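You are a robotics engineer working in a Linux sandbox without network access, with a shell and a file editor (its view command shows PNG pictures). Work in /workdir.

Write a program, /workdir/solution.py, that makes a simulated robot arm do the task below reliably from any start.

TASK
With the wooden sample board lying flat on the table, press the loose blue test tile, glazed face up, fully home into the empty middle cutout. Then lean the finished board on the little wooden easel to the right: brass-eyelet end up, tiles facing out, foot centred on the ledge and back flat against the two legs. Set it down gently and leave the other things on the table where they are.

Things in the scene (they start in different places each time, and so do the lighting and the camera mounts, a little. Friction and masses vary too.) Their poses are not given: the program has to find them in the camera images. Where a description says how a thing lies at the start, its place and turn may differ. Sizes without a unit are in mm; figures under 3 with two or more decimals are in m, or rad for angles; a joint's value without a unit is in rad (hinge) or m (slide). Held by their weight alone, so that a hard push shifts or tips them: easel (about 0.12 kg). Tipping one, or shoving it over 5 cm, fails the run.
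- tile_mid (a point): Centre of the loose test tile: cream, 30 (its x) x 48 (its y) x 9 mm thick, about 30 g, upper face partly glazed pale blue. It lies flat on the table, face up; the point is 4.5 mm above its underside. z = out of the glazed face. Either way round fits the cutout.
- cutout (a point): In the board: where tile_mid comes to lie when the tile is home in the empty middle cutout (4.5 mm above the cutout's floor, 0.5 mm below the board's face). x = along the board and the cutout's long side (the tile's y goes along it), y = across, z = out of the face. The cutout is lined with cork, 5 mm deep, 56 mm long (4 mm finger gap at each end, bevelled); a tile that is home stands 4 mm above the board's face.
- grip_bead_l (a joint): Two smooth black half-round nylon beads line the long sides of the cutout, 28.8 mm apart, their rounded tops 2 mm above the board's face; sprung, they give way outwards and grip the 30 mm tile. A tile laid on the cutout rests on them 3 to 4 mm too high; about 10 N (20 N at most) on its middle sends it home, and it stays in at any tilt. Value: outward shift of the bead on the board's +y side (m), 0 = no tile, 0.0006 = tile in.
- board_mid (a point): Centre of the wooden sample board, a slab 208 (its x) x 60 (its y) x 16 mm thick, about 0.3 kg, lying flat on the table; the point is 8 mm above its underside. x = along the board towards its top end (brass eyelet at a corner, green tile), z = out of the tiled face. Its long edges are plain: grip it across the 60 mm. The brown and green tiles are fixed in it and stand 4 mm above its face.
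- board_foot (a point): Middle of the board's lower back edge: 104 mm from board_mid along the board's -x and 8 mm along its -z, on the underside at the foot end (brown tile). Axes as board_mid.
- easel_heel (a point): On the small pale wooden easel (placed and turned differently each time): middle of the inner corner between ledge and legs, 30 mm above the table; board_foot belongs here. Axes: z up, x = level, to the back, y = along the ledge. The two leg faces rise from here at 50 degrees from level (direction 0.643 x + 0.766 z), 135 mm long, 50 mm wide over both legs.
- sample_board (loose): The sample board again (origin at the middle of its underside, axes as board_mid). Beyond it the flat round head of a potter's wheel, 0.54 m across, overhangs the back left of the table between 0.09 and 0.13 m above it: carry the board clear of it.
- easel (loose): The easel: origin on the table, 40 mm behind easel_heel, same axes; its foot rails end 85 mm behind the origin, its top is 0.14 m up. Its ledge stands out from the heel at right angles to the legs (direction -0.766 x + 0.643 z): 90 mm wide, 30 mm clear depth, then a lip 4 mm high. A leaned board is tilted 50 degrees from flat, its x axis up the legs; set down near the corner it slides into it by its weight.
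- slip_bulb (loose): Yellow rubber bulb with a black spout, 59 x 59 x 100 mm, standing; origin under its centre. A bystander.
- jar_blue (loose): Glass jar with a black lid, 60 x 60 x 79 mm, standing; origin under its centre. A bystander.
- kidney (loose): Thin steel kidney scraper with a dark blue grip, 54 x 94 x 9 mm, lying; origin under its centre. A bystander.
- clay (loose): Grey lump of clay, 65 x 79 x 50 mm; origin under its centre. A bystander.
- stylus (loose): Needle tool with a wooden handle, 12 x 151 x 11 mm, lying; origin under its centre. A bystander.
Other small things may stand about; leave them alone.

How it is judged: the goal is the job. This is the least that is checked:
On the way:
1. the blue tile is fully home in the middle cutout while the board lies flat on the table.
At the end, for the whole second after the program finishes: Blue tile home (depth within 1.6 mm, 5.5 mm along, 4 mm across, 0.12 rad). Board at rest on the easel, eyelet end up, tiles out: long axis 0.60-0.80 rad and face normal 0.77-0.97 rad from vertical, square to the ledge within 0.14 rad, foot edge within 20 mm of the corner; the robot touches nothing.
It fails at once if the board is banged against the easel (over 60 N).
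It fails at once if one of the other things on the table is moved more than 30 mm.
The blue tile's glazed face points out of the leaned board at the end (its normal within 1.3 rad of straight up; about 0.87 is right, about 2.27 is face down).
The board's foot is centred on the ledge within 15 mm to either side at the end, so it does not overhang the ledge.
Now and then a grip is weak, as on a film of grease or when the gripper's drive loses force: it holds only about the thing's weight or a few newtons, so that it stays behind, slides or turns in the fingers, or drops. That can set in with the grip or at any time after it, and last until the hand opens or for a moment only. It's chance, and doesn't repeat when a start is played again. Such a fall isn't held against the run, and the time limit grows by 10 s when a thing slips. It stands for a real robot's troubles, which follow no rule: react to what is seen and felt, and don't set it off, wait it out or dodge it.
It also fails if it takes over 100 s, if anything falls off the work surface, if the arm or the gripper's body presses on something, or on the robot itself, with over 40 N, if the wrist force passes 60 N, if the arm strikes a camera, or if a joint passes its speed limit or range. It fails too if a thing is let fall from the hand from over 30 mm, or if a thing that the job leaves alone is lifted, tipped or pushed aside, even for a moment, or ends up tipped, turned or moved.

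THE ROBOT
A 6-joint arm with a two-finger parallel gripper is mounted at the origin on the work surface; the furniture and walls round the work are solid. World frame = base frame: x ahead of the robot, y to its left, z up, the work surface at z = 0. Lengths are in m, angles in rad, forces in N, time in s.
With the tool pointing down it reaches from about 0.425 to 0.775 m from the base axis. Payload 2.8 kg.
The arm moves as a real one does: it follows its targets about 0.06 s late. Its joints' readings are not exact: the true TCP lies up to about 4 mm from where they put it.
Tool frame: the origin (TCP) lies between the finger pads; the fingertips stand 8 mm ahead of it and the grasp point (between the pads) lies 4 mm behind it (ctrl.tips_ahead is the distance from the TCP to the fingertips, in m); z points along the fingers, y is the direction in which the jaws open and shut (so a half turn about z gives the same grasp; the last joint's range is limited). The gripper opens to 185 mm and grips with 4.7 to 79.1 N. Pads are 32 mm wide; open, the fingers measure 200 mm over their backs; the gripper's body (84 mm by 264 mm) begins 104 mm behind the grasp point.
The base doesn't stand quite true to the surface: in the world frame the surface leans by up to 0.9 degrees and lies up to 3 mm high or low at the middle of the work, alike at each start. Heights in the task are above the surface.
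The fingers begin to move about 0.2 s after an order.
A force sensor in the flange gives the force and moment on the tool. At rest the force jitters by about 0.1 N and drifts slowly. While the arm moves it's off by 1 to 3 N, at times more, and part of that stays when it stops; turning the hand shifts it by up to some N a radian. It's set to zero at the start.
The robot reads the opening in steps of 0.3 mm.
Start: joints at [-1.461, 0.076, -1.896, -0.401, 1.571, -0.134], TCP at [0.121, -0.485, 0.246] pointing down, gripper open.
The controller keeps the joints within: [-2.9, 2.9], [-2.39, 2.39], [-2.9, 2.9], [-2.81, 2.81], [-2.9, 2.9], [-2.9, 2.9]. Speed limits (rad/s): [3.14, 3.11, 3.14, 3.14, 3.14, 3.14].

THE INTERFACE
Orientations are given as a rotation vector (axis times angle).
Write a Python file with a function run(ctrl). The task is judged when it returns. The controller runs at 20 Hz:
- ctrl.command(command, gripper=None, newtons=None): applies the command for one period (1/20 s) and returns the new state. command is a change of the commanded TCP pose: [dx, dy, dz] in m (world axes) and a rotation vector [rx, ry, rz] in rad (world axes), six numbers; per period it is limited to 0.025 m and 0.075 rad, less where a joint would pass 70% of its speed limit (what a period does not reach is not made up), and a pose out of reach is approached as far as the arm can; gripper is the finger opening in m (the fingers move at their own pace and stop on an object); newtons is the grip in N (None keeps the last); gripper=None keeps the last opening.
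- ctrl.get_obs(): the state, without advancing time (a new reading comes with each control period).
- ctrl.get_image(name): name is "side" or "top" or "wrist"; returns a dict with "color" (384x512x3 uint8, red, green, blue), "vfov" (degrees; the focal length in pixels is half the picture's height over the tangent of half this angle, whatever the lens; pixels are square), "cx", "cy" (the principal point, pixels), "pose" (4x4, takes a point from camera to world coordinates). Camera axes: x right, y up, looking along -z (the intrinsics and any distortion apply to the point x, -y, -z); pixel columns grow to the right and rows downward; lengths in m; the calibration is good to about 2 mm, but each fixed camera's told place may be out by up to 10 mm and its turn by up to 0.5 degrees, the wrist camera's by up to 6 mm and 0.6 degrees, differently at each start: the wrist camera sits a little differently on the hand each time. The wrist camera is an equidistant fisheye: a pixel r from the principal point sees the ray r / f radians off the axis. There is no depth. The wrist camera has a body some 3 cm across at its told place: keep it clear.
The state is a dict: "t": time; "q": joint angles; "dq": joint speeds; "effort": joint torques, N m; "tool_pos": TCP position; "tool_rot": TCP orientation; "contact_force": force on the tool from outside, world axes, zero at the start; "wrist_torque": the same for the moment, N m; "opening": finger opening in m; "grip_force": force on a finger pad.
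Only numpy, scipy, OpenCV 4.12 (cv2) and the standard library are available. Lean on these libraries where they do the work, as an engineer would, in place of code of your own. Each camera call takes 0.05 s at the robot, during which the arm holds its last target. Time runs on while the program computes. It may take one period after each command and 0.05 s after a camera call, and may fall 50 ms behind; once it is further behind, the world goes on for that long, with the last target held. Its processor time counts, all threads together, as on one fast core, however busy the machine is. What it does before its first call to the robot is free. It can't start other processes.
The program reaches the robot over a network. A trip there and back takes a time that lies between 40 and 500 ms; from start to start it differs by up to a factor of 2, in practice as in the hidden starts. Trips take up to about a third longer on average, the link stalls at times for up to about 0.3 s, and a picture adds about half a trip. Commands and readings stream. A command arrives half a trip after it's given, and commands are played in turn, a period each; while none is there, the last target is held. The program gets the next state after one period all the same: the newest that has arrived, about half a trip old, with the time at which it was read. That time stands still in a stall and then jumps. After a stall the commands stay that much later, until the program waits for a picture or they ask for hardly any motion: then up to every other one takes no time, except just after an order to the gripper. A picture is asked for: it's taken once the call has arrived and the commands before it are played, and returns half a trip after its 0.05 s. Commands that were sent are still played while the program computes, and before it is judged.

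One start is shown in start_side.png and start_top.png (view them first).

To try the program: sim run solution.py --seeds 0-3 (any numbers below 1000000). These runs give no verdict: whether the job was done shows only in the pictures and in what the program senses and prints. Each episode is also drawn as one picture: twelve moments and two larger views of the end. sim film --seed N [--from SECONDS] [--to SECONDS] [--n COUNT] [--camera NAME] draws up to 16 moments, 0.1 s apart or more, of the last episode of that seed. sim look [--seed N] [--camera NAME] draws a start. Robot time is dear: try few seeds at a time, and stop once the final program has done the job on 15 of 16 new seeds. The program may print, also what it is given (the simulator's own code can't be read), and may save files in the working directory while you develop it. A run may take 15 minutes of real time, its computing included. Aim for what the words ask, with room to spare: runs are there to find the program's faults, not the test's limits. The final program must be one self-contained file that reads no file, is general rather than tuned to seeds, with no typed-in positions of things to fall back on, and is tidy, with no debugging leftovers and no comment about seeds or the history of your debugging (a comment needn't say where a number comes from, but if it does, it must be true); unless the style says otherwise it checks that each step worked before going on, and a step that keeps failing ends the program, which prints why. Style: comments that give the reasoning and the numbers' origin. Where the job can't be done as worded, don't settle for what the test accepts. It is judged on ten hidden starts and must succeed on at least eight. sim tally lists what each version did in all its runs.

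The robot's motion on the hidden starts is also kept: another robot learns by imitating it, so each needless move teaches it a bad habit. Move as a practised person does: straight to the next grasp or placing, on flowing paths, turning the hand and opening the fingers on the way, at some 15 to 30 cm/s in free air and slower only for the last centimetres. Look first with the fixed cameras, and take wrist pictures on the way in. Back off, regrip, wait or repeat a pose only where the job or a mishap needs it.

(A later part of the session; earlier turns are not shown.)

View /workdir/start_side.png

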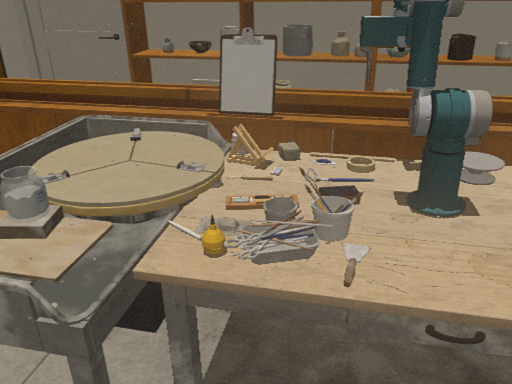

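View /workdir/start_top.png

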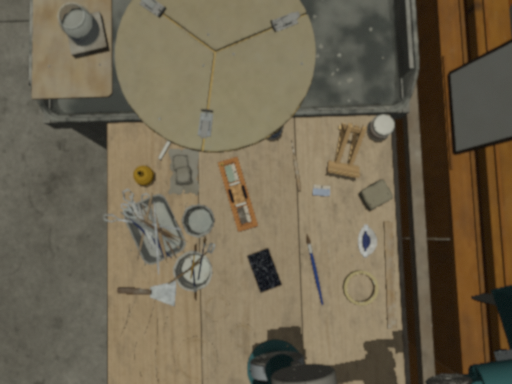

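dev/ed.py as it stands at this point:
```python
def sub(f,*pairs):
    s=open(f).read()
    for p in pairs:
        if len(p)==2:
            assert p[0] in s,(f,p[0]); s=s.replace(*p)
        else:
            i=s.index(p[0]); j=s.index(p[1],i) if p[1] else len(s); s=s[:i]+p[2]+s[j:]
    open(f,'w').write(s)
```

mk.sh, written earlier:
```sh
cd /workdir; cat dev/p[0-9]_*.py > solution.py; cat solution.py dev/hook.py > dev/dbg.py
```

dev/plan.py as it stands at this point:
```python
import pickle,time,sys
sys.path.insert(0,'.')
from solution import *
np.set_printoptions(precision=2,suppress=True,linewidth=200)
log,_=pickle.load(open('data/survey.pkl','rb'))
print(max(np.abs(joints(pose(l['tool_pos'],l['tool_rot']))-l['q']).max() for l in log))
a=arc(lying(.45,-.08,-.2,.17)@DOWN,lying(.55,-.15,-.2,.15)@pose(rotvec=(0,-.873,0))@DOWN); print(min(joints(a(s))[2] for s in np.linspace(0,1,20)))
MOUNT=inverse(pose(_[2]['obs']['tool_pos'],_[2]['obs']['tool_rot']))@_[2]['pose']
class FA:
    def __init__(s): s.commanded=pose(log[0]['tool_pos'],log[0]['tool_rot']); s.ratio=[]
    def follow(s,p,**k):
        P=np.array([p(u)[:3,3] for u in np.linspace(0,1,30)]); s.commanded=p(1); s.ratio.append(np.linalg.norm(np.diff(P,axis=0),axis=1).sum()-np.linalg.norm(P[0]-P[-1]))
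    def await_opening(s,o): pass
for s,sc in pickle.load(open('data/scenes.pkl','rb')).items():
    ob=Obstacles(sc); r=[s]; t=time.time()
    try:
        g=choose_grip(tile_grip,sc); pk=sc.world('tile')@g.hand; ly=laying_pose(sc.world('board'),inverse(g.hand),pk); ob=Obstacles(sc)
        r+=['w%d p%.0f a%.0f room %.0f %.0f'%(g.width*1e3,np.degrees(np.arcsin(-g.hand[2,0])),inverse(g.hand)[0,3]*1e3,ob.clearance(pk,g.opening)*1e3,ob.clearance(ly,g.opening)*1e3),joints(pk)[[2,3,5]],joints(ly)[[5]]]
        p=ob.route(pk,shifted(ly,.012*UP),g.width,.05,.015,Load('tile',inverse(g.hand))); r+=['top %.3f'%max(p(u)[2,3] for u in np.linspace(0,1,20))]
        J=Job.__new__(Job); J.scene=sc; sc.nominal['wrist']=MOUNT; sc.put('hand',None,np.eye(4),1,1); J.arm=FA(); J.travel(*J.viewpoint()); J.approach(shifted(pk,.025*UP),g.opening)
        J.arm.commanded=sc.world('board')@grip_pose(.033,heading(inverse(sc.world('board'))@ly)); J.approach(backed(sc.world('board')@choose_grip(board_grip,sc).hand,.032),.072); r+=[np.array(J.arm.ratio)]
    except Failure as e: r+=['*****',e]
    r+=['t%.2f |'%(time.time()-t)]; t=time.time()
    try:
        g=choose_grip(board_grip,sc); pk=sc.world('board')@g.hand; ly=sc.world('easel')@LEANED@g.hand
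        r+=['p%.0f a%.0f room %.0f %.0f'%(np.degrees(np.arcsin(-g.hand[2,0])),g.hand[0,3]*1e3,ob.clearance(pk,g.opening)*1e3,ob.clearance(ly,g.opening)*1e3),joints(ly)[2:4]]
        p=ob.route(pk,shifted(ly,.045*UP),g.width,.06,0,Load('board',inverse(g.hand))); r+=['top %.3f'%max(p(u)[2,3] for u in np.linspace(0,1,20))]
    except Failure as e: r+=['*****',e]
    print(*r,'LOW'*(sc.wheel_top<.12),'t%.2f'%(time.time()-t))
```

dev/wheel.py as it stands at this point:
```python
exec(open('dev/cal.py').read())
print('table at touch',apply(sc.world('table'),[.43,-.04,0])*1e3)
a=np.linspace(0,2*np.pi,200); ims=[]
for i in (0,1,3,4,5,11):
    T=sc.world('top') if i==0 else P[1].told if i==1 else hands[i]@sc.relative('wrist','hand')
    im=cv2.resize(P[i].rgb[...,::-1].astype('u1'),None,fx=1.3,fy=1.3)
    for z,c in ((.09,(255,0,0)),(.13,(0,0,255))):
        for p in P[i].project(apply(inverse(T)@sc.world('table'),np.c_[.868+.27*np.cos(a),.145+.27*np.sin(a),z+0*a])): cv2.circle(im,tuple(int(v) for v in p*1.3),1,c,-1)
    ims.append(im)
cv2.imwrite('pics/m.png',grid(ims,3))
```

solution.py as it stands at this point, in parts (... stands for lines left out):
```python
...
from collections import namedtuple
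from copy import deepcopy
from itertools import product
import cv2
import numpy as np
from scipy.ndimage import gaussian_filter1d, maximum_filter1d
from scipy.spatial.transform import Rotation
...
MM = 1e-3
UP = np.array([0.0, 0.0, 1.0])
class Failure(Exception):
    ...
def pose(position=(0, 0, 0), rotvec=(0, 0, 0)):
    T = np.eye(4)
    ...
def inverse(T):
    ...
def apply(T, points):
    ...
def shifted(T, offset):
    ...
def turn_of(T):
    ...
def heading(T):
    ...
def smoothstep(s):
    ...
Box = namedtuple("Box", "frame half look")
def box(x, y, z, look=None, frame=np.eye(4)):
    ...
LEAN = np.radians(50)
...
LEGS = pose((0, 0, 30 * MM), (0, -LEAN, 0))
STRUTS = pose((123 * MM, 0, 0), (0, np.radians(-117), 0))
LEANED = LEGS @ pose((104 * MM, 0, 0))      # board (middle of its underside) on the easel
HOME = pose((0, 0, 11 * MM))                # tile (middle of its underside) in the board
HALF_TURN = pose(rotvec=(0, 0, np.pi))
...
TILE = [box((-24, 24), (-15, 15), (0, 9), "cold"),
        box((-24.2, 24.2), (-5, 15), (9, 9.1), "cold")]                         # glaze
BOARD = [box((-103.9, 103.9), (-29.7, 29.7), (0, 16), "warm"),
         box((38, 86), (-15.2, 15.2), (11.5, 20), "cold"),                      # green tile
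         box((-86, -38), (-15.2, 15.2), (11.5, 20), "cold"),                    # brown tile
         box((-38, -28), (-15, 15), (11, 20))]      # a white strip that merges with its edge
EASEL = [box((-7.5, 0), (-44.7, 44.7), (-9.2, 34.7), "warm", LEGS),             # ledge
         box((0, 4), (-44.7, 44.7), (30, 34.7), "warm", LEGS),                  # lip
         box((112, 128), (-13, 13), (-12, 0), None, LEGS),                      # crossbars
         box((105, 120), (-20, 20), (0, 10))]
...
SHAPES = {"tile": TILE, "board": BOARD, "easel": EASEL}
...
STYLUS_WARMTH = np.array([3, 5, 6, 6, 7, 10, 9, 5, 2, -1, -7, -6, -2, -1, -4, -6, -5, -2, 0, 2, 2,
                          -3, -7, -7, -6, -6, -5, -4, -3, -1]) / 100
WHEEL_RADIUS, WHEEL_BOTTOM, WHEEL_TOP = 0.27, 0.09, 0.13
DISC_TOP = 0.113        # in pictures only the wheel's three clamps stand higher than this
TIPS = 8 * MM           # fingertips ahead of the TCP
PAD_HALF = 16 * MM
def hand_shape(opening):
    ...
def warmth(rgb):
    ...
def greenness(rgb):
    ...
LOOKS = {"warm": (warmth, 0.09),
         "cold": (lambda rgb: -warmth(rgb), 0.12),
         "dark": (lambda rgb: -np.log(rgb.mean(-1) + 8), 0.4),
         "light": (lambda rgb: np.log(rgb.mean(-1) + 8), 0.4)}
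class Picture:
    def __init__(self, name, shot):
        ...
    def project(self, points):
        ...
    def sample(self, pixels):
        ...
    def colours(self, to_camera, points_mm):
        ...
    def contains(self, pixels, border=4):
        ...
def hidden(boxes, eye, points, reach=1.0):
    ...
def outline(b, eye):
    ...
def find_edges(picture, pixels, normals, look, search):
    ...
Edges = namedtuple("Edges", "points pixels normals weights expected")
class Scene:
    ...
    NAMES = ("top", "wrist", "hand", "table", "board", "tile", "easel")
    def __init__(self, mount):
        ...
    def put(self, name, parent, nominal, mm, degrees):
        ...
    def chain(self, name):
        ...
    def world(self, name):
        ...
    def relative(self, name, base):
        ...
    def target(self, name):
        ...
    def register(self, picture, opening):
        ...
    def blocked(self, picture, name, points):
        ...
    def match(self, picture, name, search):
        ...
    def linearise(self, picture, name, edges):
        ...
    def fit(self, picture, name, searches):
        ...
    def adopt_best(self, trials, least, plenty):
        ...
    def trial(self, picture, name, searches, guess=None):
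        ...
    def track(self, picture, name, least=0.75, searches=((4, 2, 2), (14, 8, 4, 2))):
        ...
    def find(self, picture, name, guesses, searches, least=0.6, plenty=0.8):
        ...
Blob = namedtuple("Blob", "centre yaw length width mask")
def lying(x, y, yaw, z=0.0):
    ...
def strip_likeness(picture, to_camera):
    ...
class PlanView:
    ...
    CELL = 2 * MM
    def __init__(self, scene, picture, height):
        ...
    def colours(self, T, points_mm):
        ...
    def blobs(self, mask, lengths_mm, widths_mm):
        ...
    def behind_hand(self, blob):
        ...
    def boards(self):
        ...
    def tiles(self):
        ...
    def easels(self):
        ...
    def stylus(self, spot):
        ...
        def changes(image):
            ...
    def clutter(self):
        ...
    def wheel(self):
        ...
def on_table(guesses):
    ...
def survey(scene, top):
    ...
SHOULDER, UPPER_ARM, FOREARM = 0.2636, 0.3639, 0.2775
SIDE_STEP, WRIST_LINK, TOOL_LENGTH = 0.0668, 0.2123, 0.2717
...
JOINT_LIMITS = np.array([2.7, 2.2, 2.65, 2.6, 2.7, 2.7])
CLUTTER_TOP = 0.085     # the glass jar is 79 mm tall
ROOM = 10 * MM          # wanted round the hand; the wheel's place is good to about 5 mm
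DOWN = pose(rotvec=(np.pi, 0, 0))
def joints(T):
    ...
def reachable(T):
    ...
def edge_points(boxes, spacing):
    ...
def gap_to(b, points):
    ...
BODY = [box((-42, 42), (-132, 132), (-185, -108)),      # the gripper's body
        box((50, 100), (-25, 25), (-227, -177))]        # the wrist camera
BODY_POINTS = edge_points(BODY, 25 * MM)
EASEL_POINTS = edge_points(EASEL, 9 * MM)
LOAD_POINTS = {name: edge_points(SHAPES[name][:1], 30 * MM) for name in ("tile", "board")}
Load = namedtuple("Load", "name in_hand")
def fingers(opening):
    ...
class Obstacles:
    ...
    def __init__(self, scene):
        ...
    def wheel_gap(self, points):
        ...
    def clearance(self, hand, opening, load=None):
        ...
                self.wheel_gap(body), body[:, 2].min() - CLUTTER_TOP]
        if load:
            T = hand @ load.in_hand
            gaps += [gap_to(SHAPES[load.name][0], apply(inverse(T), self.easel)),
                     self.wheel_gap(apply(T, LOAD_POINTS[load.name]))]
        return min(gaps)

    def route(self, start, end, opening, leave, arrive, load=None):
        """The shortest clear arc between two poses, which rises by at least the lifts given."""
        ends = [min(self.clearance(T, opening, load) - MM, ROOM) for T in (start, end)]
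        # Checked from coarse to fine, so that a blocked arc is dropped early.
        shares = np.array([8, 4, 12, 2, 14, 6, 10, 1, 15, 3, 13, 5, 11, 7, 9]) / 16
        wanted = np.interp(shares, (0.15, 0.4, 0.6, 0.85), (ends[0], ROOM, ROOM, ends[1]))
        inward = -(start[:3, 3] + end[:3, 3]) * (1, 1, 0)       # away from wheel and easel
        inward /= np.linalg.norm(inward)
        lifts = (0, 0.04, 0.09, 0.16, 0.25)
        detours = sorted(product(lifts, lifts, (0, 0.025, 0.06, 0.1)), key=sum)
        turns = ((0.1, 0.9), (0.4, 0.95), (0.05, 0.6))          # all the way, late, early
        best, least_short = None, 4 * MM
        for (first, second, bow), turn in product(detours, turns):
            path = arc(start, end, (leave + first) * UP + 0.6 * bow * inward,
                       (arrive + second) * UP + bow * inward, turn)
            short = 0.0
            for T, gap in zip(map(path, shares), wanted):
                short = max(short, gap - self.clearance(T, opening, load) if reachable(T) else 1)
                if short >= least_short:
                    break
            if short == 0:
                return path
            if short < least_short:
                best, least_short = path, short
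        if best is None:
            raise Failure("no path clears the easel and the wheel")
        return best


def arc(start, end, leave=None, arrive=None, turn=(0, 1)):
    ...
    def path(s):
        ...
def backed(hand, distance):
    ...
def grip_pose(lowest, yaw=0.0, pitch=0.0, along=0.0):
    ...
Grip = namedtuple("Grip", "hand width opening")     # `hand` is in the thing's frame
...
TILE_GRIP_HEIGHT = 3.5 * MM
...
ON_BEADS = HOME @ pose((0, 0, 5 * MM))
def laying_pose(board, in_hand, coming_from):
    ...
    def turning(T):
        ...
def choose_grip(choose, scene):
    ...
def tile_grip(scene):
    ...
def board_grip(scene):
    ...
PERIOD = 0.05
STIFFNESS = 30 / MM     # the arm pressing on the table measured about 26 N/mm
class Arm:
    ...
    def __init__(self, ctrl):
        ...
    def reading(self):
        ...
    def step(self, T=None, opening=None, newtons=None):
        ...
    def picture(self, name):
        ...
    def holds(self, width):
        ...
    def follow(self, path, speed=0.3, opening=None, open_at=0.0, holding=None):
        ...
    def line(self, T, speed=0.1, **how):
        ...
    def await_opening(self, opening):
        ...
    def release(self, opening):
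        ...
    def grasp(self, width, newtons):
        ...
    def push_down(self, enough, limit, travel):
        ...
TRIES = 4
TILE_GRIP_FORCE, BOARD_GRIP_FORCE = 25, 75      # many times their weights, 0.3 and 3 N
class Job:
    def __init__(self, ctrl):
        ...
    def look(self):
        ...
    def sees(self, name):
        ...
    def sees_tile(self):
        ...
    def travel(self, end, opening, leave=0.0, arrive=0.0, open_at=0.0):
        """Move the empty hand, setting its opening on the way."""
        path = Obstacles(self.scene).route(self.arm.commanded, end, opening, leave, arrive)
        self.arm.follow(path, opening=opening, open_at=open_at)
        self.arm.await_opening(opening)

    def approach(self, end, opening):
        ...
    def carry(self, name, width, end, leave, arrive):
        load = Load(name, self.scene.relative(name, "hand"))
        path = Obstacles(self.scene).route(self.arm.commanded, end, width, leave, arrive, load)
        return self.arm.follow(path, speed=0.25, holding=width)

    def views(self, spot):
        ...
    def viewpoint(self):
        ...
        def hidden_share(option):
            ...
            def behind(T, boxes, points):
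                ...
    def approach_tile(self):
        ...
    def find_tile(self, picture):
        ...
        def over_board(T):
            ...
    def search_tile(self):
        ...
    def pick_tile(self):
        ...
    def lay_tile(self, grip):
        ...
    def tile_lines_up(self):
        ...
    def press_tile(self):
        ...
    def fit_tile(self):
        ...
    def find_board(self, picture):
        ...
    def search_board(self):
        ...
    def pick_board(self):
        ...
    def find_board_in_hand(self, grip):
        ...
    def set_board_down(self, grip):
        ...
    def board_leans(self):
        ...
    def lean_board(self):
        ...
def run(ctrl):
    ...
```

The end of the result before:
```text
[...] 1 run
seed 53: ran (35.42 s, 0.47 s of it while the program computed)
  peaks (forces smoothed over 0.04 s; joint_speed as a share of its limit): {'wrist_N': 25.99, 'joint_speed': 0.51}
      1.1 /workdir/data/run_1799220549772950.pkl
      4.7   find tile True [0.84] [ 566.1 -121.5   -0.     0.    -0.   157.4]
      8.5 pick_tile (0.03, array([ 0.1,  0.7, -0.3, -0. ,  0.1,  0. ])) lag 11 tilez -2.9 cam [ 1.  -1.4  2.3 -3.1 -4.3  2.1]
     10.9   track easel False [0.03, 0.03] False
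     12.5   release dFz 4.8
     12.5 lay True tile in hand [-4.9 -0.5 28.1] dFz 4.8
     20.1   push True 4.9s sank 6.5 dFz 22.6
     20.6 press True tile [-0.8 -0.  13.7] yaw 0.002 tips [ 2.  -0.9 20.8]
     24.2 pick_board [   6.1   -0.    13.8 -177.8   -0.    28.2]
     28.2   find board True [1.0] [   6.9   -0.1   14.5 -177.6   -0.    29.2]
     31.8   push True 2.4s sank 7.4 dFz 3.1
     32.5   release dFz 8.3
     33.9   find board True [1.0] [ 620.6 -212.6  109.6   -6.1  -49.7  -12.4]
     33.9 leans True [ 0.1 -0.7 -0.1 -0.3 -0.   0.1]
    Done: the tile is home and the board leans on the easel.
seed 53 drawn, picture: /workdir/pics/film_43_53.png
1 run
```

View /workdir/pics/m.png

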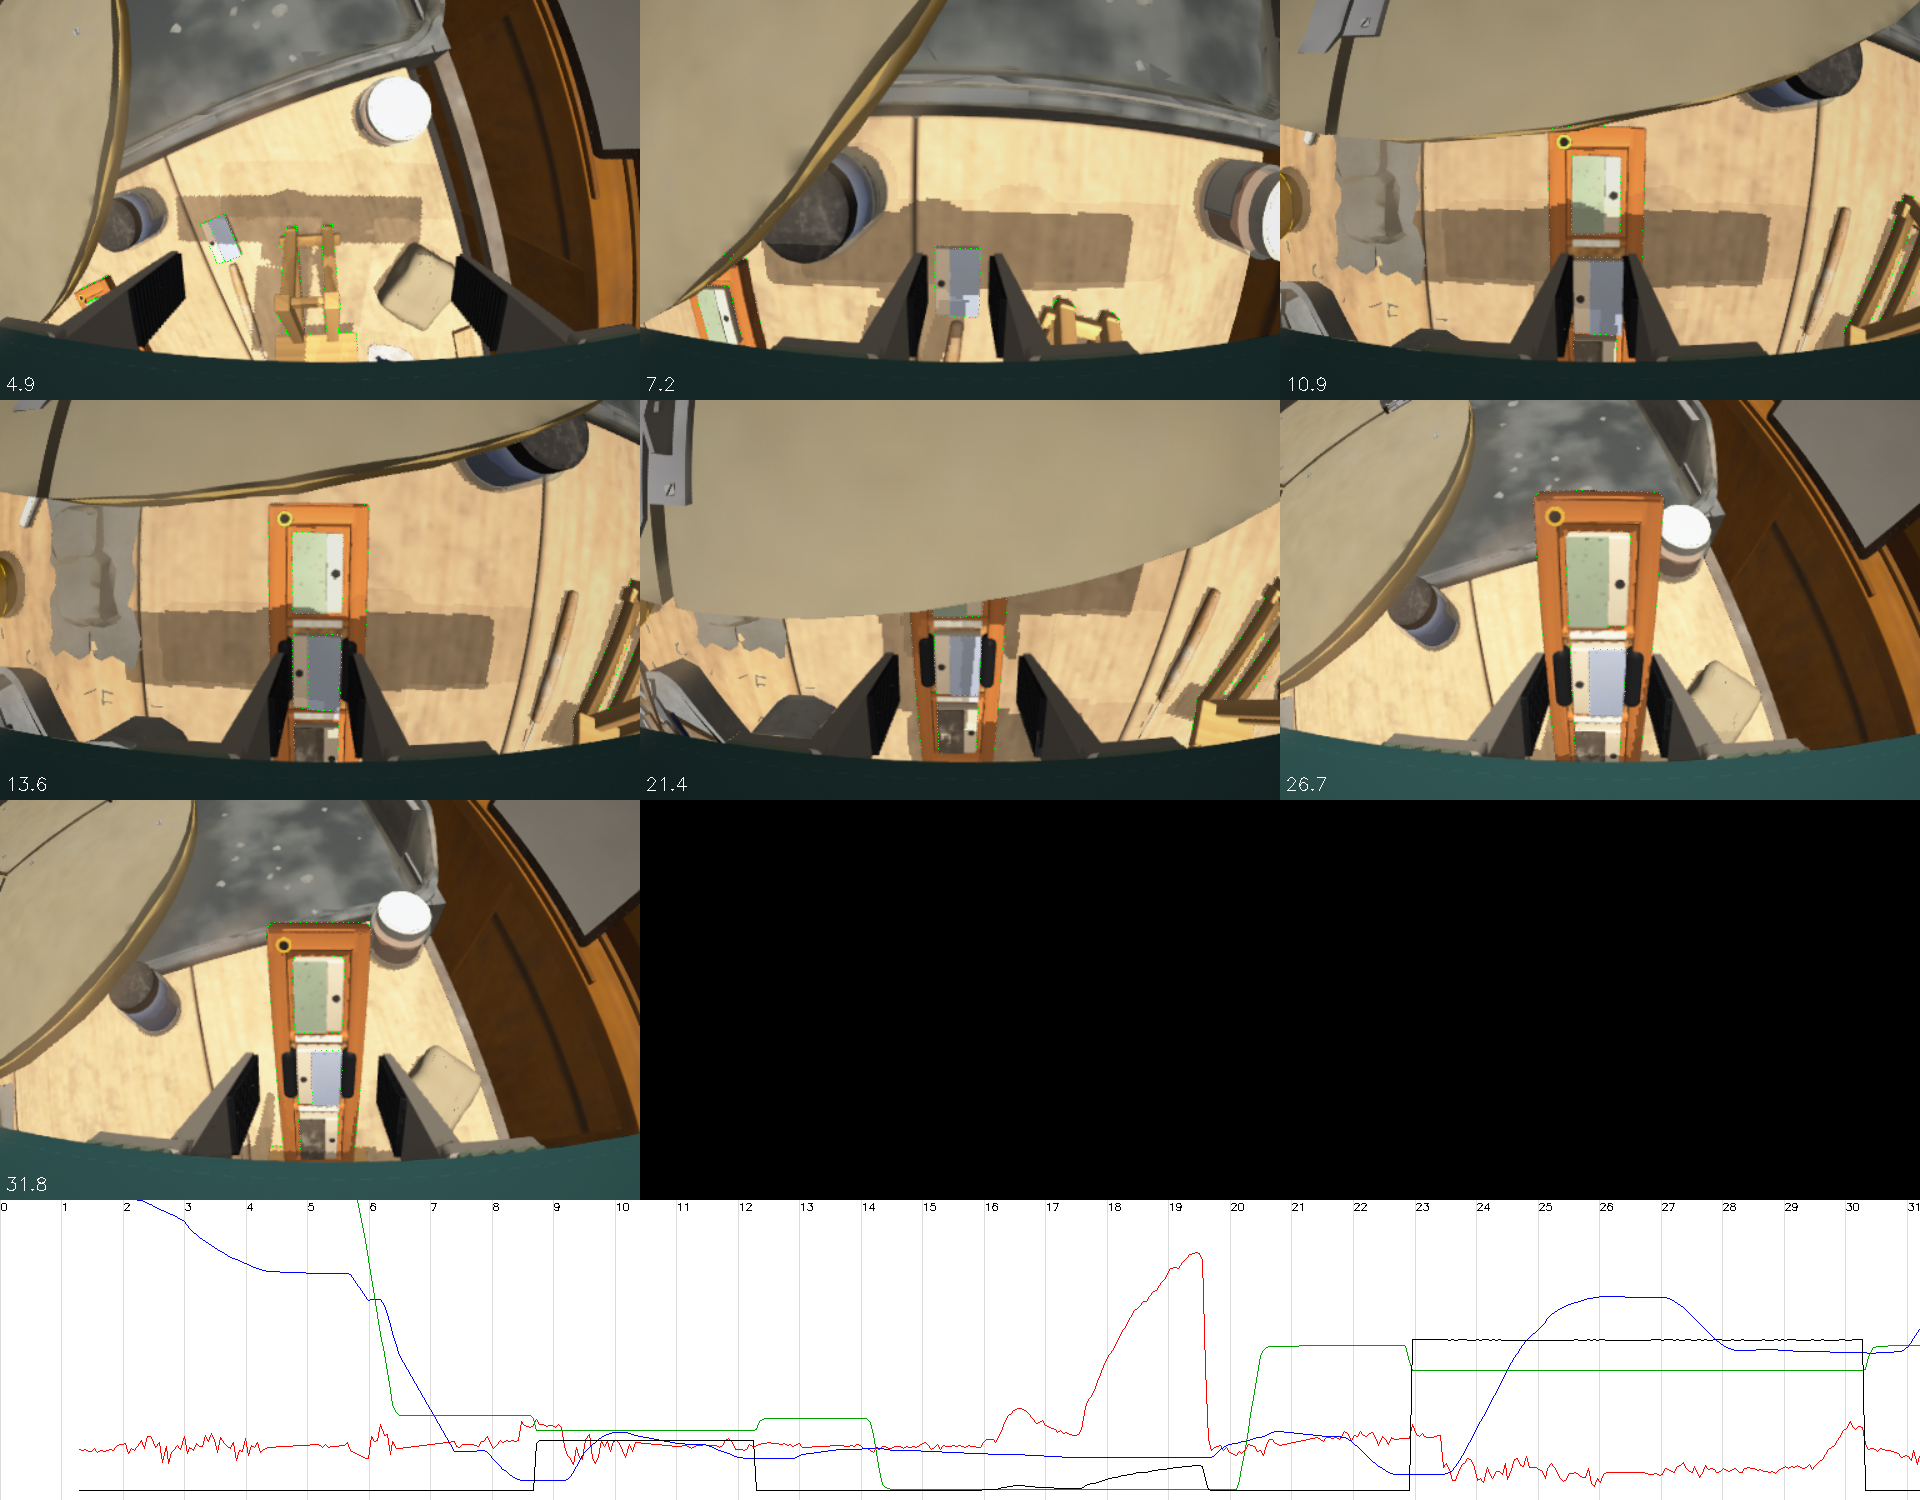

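```bash
cd /workdir; python3 - <<'E'
import sys; sys.path.insert(0,'dev')
from ed import sub
sub('dev/p5_plan.py',("    def route(","        # Checked from",'''    def route(self, start, end, openings, leave, arrive, load=None):
        """The shortest clear arc between two poses, which rises by at least the lifts given.

        `openings` are those of the fingers at its start and at its end.
        """
        def room(T, share):
            opening = np.interp(share, (0.2, 0.6), openings)
            return self.clearance(T, opening, load) if reachable(T) else -1

        ends = [min(self.clearance(T, opening, load) - MM, ROOM)
                for T, opening in zip((start, end), openings)]
'''),('''            for T, gap in zip(map(path, shares), wanted):
                short = max(short, gap - self.clearance(T, opening, load) if reachable(T) else 1)
''','''            for share, gap in zip(shares, wanted):
                short = max(short, gap - room(path(share), share))
'''))
sub('dev/p7_job.py',("        path = Obstacles(self.scene).route(self.arm.commanded, end, opening, leave, arrive)","        openings = self.arm.state[\"opening\"], opening\n        path = Obstacles(self.scene).route(self.arm.commanded, end, openings, leave, arrive)"),
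("route(self.arm.commanded, end, width, leave, arrive, load)","route(self.arm.commanded, end, (width, width), leave, arrive,\n                                           load)"))
sub('dev/plan.py',("UP),g.width,","UP),(g.width,)*2,"),("s.ratio=[]","s.ratio=[]; s.state={'opening':.185}"),("def await_opening(s,o): pass","def await_opening(s,o): s.state['opening']=o"))
E
sh dev/mk.sh; python3 -m pyflakes solution.py; awk 'length>100{print FNR}' solution.py; python3 dev/plan.py > data/plan.txt; grep '\*\*' data/plan.txt; wc -l data/plan.txt; sim run solution.py --seeds 300-307 | grep -v printed
```

```text
94 data/plan.txt
seed 300: ran (33.06 s, 0.38 s of it while the program computed)
  peaks (forces smoothed over 0.04 s; joint_speed as a share of its limit): {'wrist_N': 26.09, 'joint_speed': 0.45}
    Done: the tile is home and the board leans on the easel.
seed 301: ran (33.1 s, 0.42 s of it while the program computed)
  peaks (forces smoothed over 0.04 s; joint_speed as a share of its limit): {'wrist_N': 25.63, 'joint_speed': 0.45}
    Done: the tile is home and the board leans on the easel.
seed 302: ran (32.49 s, 0.5 s of it while the program computed)
  peaks (forces smoothed over 0.04 s; joint_speed as a share of its limit): {'wrist_N': 25.31, 'joint_speed': 0.44}
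    Done: the tile is home and the board leans on the easel.
seed 303: ran (30.23 s, 0.39 s of it while the program computed)
  peaks (forces smoothed over 0.04 s; joint_speed as a share of its limit): {'wrist_N': 25.69, 'joint_speed': 0.47}
    Done: the tile is home and the board leans on the easel.
seed 304: ran (33.95 s, 0.4 s of it while the program computed)
  peaks (forces smoothed over 0.04 s; joint_speed as a share of its limit): {'wrist_N': 24.85, 'joint_speed': 0.48}
    Done: the tile is home and the board leans on the easel.
seed 305: ran (28.33 s, 0.42 s of it while the program computed)
  peaks (forces smoothed over 0.04 s; joint_speed as a share of its limit): {'wrist_N': 24.63, 'joint_speed': 0.43}
    Done: the tile is home and the board leans on the easel.
seed 306: ran (33.46 s, 0.53 s of it while the program computed)
  peaks (forces smoothed over 0.04 s; joint_speed as a share of its limit): {'wrist_N': 25.75, 'joint_speed': 0.46}
    The tile slipped. Looking for it again.
    Done: the tile is home and the board leans on the easel.
seed 307: ran (31.77 s, 0.42 s of it while the program computed)
  peaks (forces smoothed over 0.04 s; joint_speed as a share of its limit): {'wrist_N': 24.43, 'joint_speed': 0.49}
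    Done: the tile is home and the board leans on the easel.
seed 300 drawn, picture: /workdir/pics/film_51_300.png
seed 301 drawn, picture: /workdir/pics/film_51_301.png
seed 302 drawn, picture: /workdir/pics/film_51_302.png
seed 303 drawn, picture: /workdir/pics/film_51_303.png
seed 304 drawn, picture: /workdir/pics/film_51_304.png
seed 305 drawn, picture: /workdir/pics/film_51_305.png
seed 306 drawn, picture: /workdir/pics/film_51_306.png
seed 307 drawn, picture: /workdir/pics/film_51_307.png
8 run
```

```bash
cd /workdir; sim run solution.py --seeds 308-315 | grep -vE 'printed|drawn'; python3 -c "
import cv2,glob,numpy as np
ims=[]
for s in range(300,316):
    f=cv2.imread(glob.glob('pics/film_*_%d.png'%s)[0]); ims.append(cv2.putText(np.hstack([f[760:1030,210:390],f[770:1040,810:1110]]),str(s),(3,15),0,.55,(0,0,255),2))
cv2.imwrite('pics/m.png',np.vstack([np.hstack(ims[i:i+4]) for i in range(0,16,4)]))"
```

View /workdir/pics/m.png

```text
seed 308: ran (38.95 s, 0.63 s of it while the program computed)
  peaks (forces smoothed over 0.04 s; joint_speed as a share of its limit): {'wrist_N': 26.12, 'joint_speed': 0.48}
    The board slipped; looking for it again.
    Done: the tile is home and the board leans on the easel.
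seed 309: ran (30.85 s, 0.42 s of it while the program computed)
  peaks (forces smoothed over 0.04 s; joint_speed as a share of its limit): {'wrist_N': 25.87, 'joint_speed': 0.48}
    Done: the tile is home and the board leans on the easel.
seed 310: ran (34.72 s, 0.4 s of it while the program computed)
  peaks (forces smoothed over 0.04 s; joint_speed as a share of its limit): {'wrist_N': 25.11, 'joint_speed': 0.49}
    Done: the tile is home and the board leans on the easel.
seed 311: ran (31.93 s, 0.44 s of it while the program computed)
  peaks (forces smoothed over 0.04 s; joint_speed as a share of its limit): {'wrist_N': 25.9, 'joint_speed': 0.48}
    Done: the tile is home and the board leans on the easel.
seed 312: ran (31.52 s, 0.41 s of it while the program computed)
  peaks (forces smoothed over 0.04 s; joint_speed as a share of its limit): {'wrist_N': 24.8, 'joint_speed': 0.46}
    Done: the tile is home and the board leans on the easel.
seed 313: ran (32.92 s, 0.43 s of it while the program computed)
  peaks (forces smoothed over 0.04 s; joint_speed as a share of its limit): {'wrist_N': 25.14, 'joint_speed': 0.47}
    Done: the tile is home and the board leans on the easel.
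seed 314: ran (29.45 s, 0.4 s of it while the program computed)
  peaks (forces smoothed over 0.04 s; joint_speed as a share of its limit): {'wrist_N': 25.57, 'joint_speed': 0.51}
    Done: the tile is home and the board leans on the easel.
seed 315: ran (28.94 s, 0.43 s of it while the program computed)
  peaks (forces smoothed over 0.04 s; joint_speed as a share of its limit): {'wrist_N': 26.32, 'joint_speed': 0.49}
    Done: the tile is home and the board leans on the easel.
8 run
```

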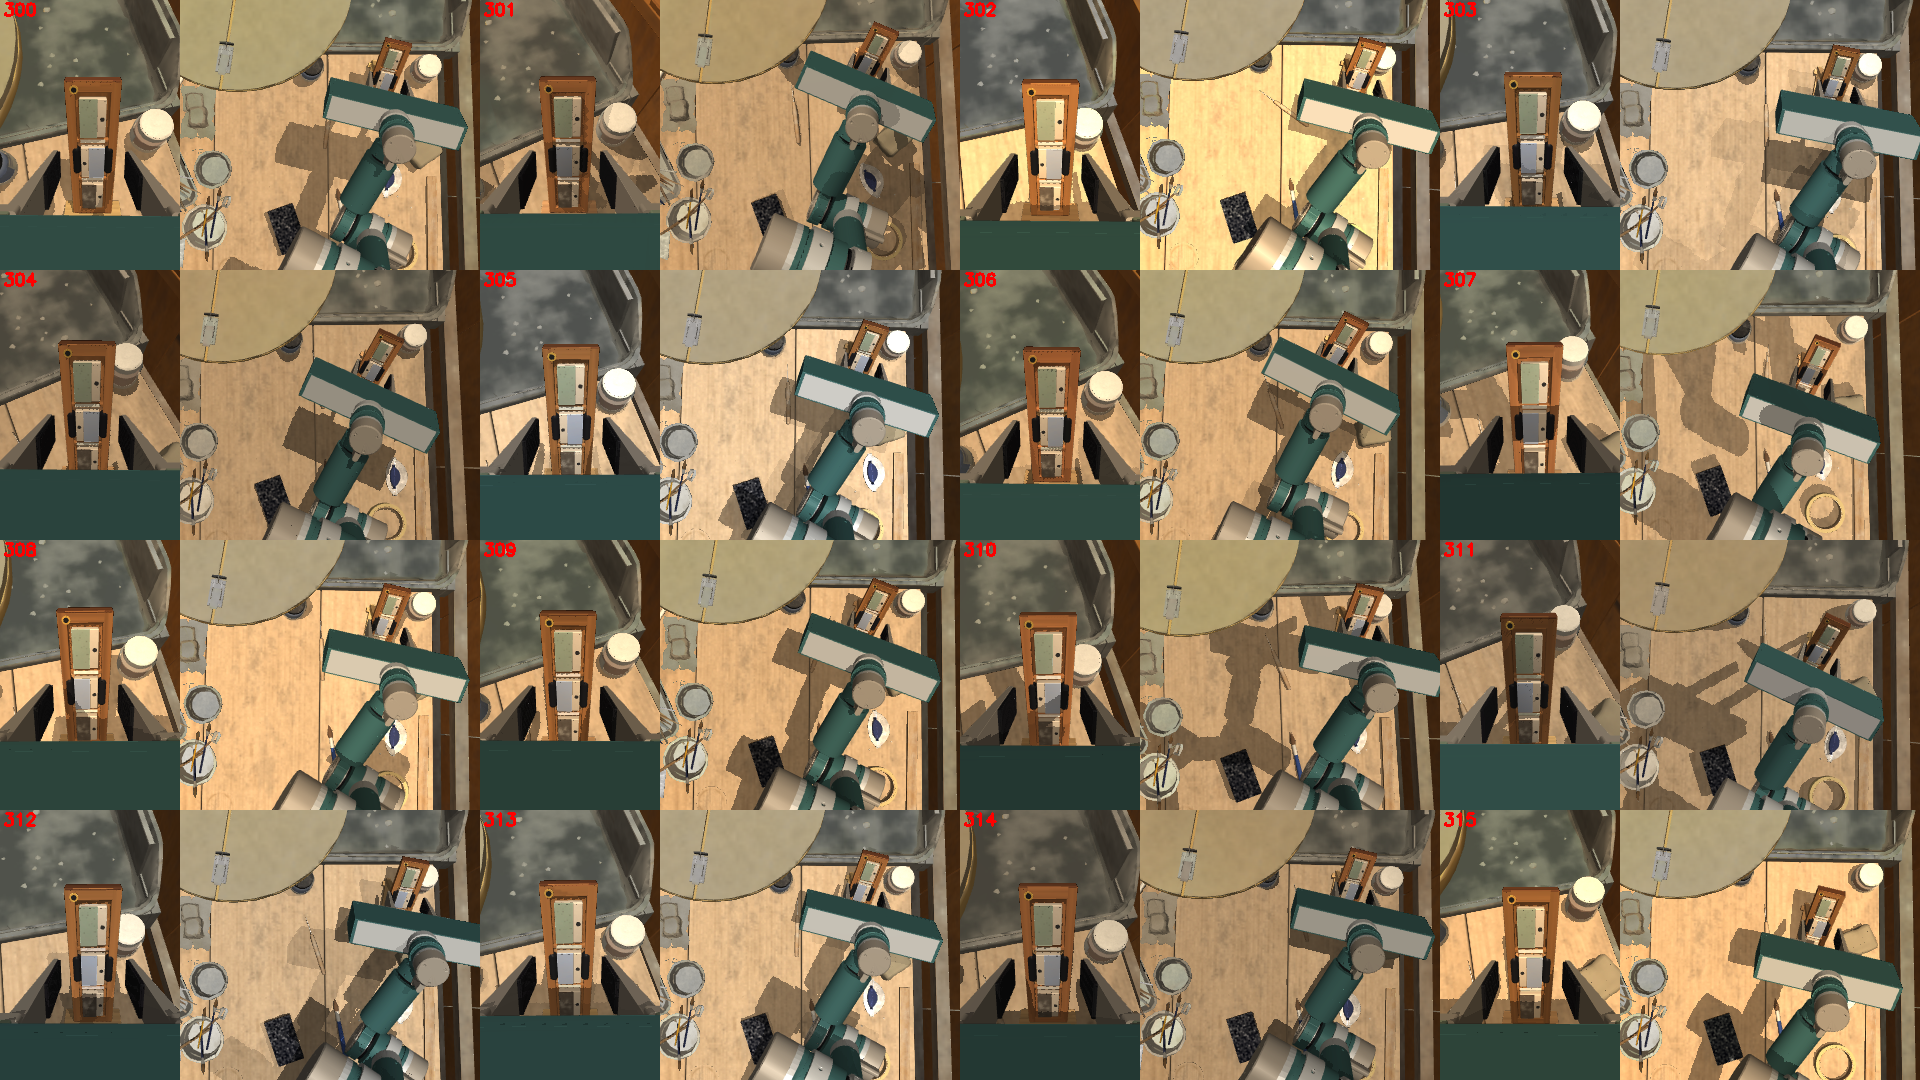

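```bash
cd /workdir && python3 -m py_compile solution.py && wc -l solution.py && sim tally | tail -40
```

```text
1252 solution.py
versions 1-1: 1 runs
version 2, dev/survey.py: 1 runs, on seeds 0; peak wrist force 60 N, highest fall 0 mm, largest shift of a thing to be left alone 0 mm
version 3, dev/survey.py: 1 runs, on seeds 0; peak wrist force 21 N, highest fall 0 mm, largest shift of a thing to be left alone 0 mm
version 4, dev/dbg.py: 1 runs, on seeds 0; peak wrist force 25 N, highest fall 0 mm, largest shift of a thing to be left alone 0 mm
version 5, dev/dbg.py: 4 runs, on seeds 2,5,13,23; peak wrist force 26 N, highest fall 1 mm, largest shift of a thing to be left alone 0 mm
version 6, dev/dbg.py: 4 runs, on seeds 19,21,32,42; peak wrist force 26 N, highest fall 0 mm, largest shift of a thing to be left alone 11 mm
version 7, dev/dbg.py: 4 runs, on seeds 39,71,74,87; peak wrist force 25 N, highest fall 0 mm, largest shift of a thing to be left alone 0 mm
version 8, dev/dbg.py: 6 runs, on seeds 39,74,100-103; peak wrist force 25 N, highest fall 0 mm, largest shift of a thing to be left alone 0 mm
version 9, dev/dbg.py: 8 runs, on seeds 104-111; peak wrist force 26 N, highest fall 1 mm, largest shift of a thing to be left alone 0 mm
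version 10, solution.py: 8 runs, on seeds 200-207; peak wrist force 42 N, highest fall 43 mm, largest shift of a thing to be left alone 21 mm
version 11, dev/dbg.py: 2 runs, on seeds 201,207; peak wrist force 52 N, highest fall 47 mm, largest shift of a thing to be left alone 21 mm
version 12, dev/dbg.py: 3 runs, on seeds 53,201,207; peak wrist force 26 N, highest fall 0 mm, largest shift of a thing to be left alone 0 mm
version 13, solution.py as it stands: 16 runs, on seeds 300-315; peak wrist force 26 N, highest fall 1 mm, largest shift of a thing to be left alone 0 mm
```

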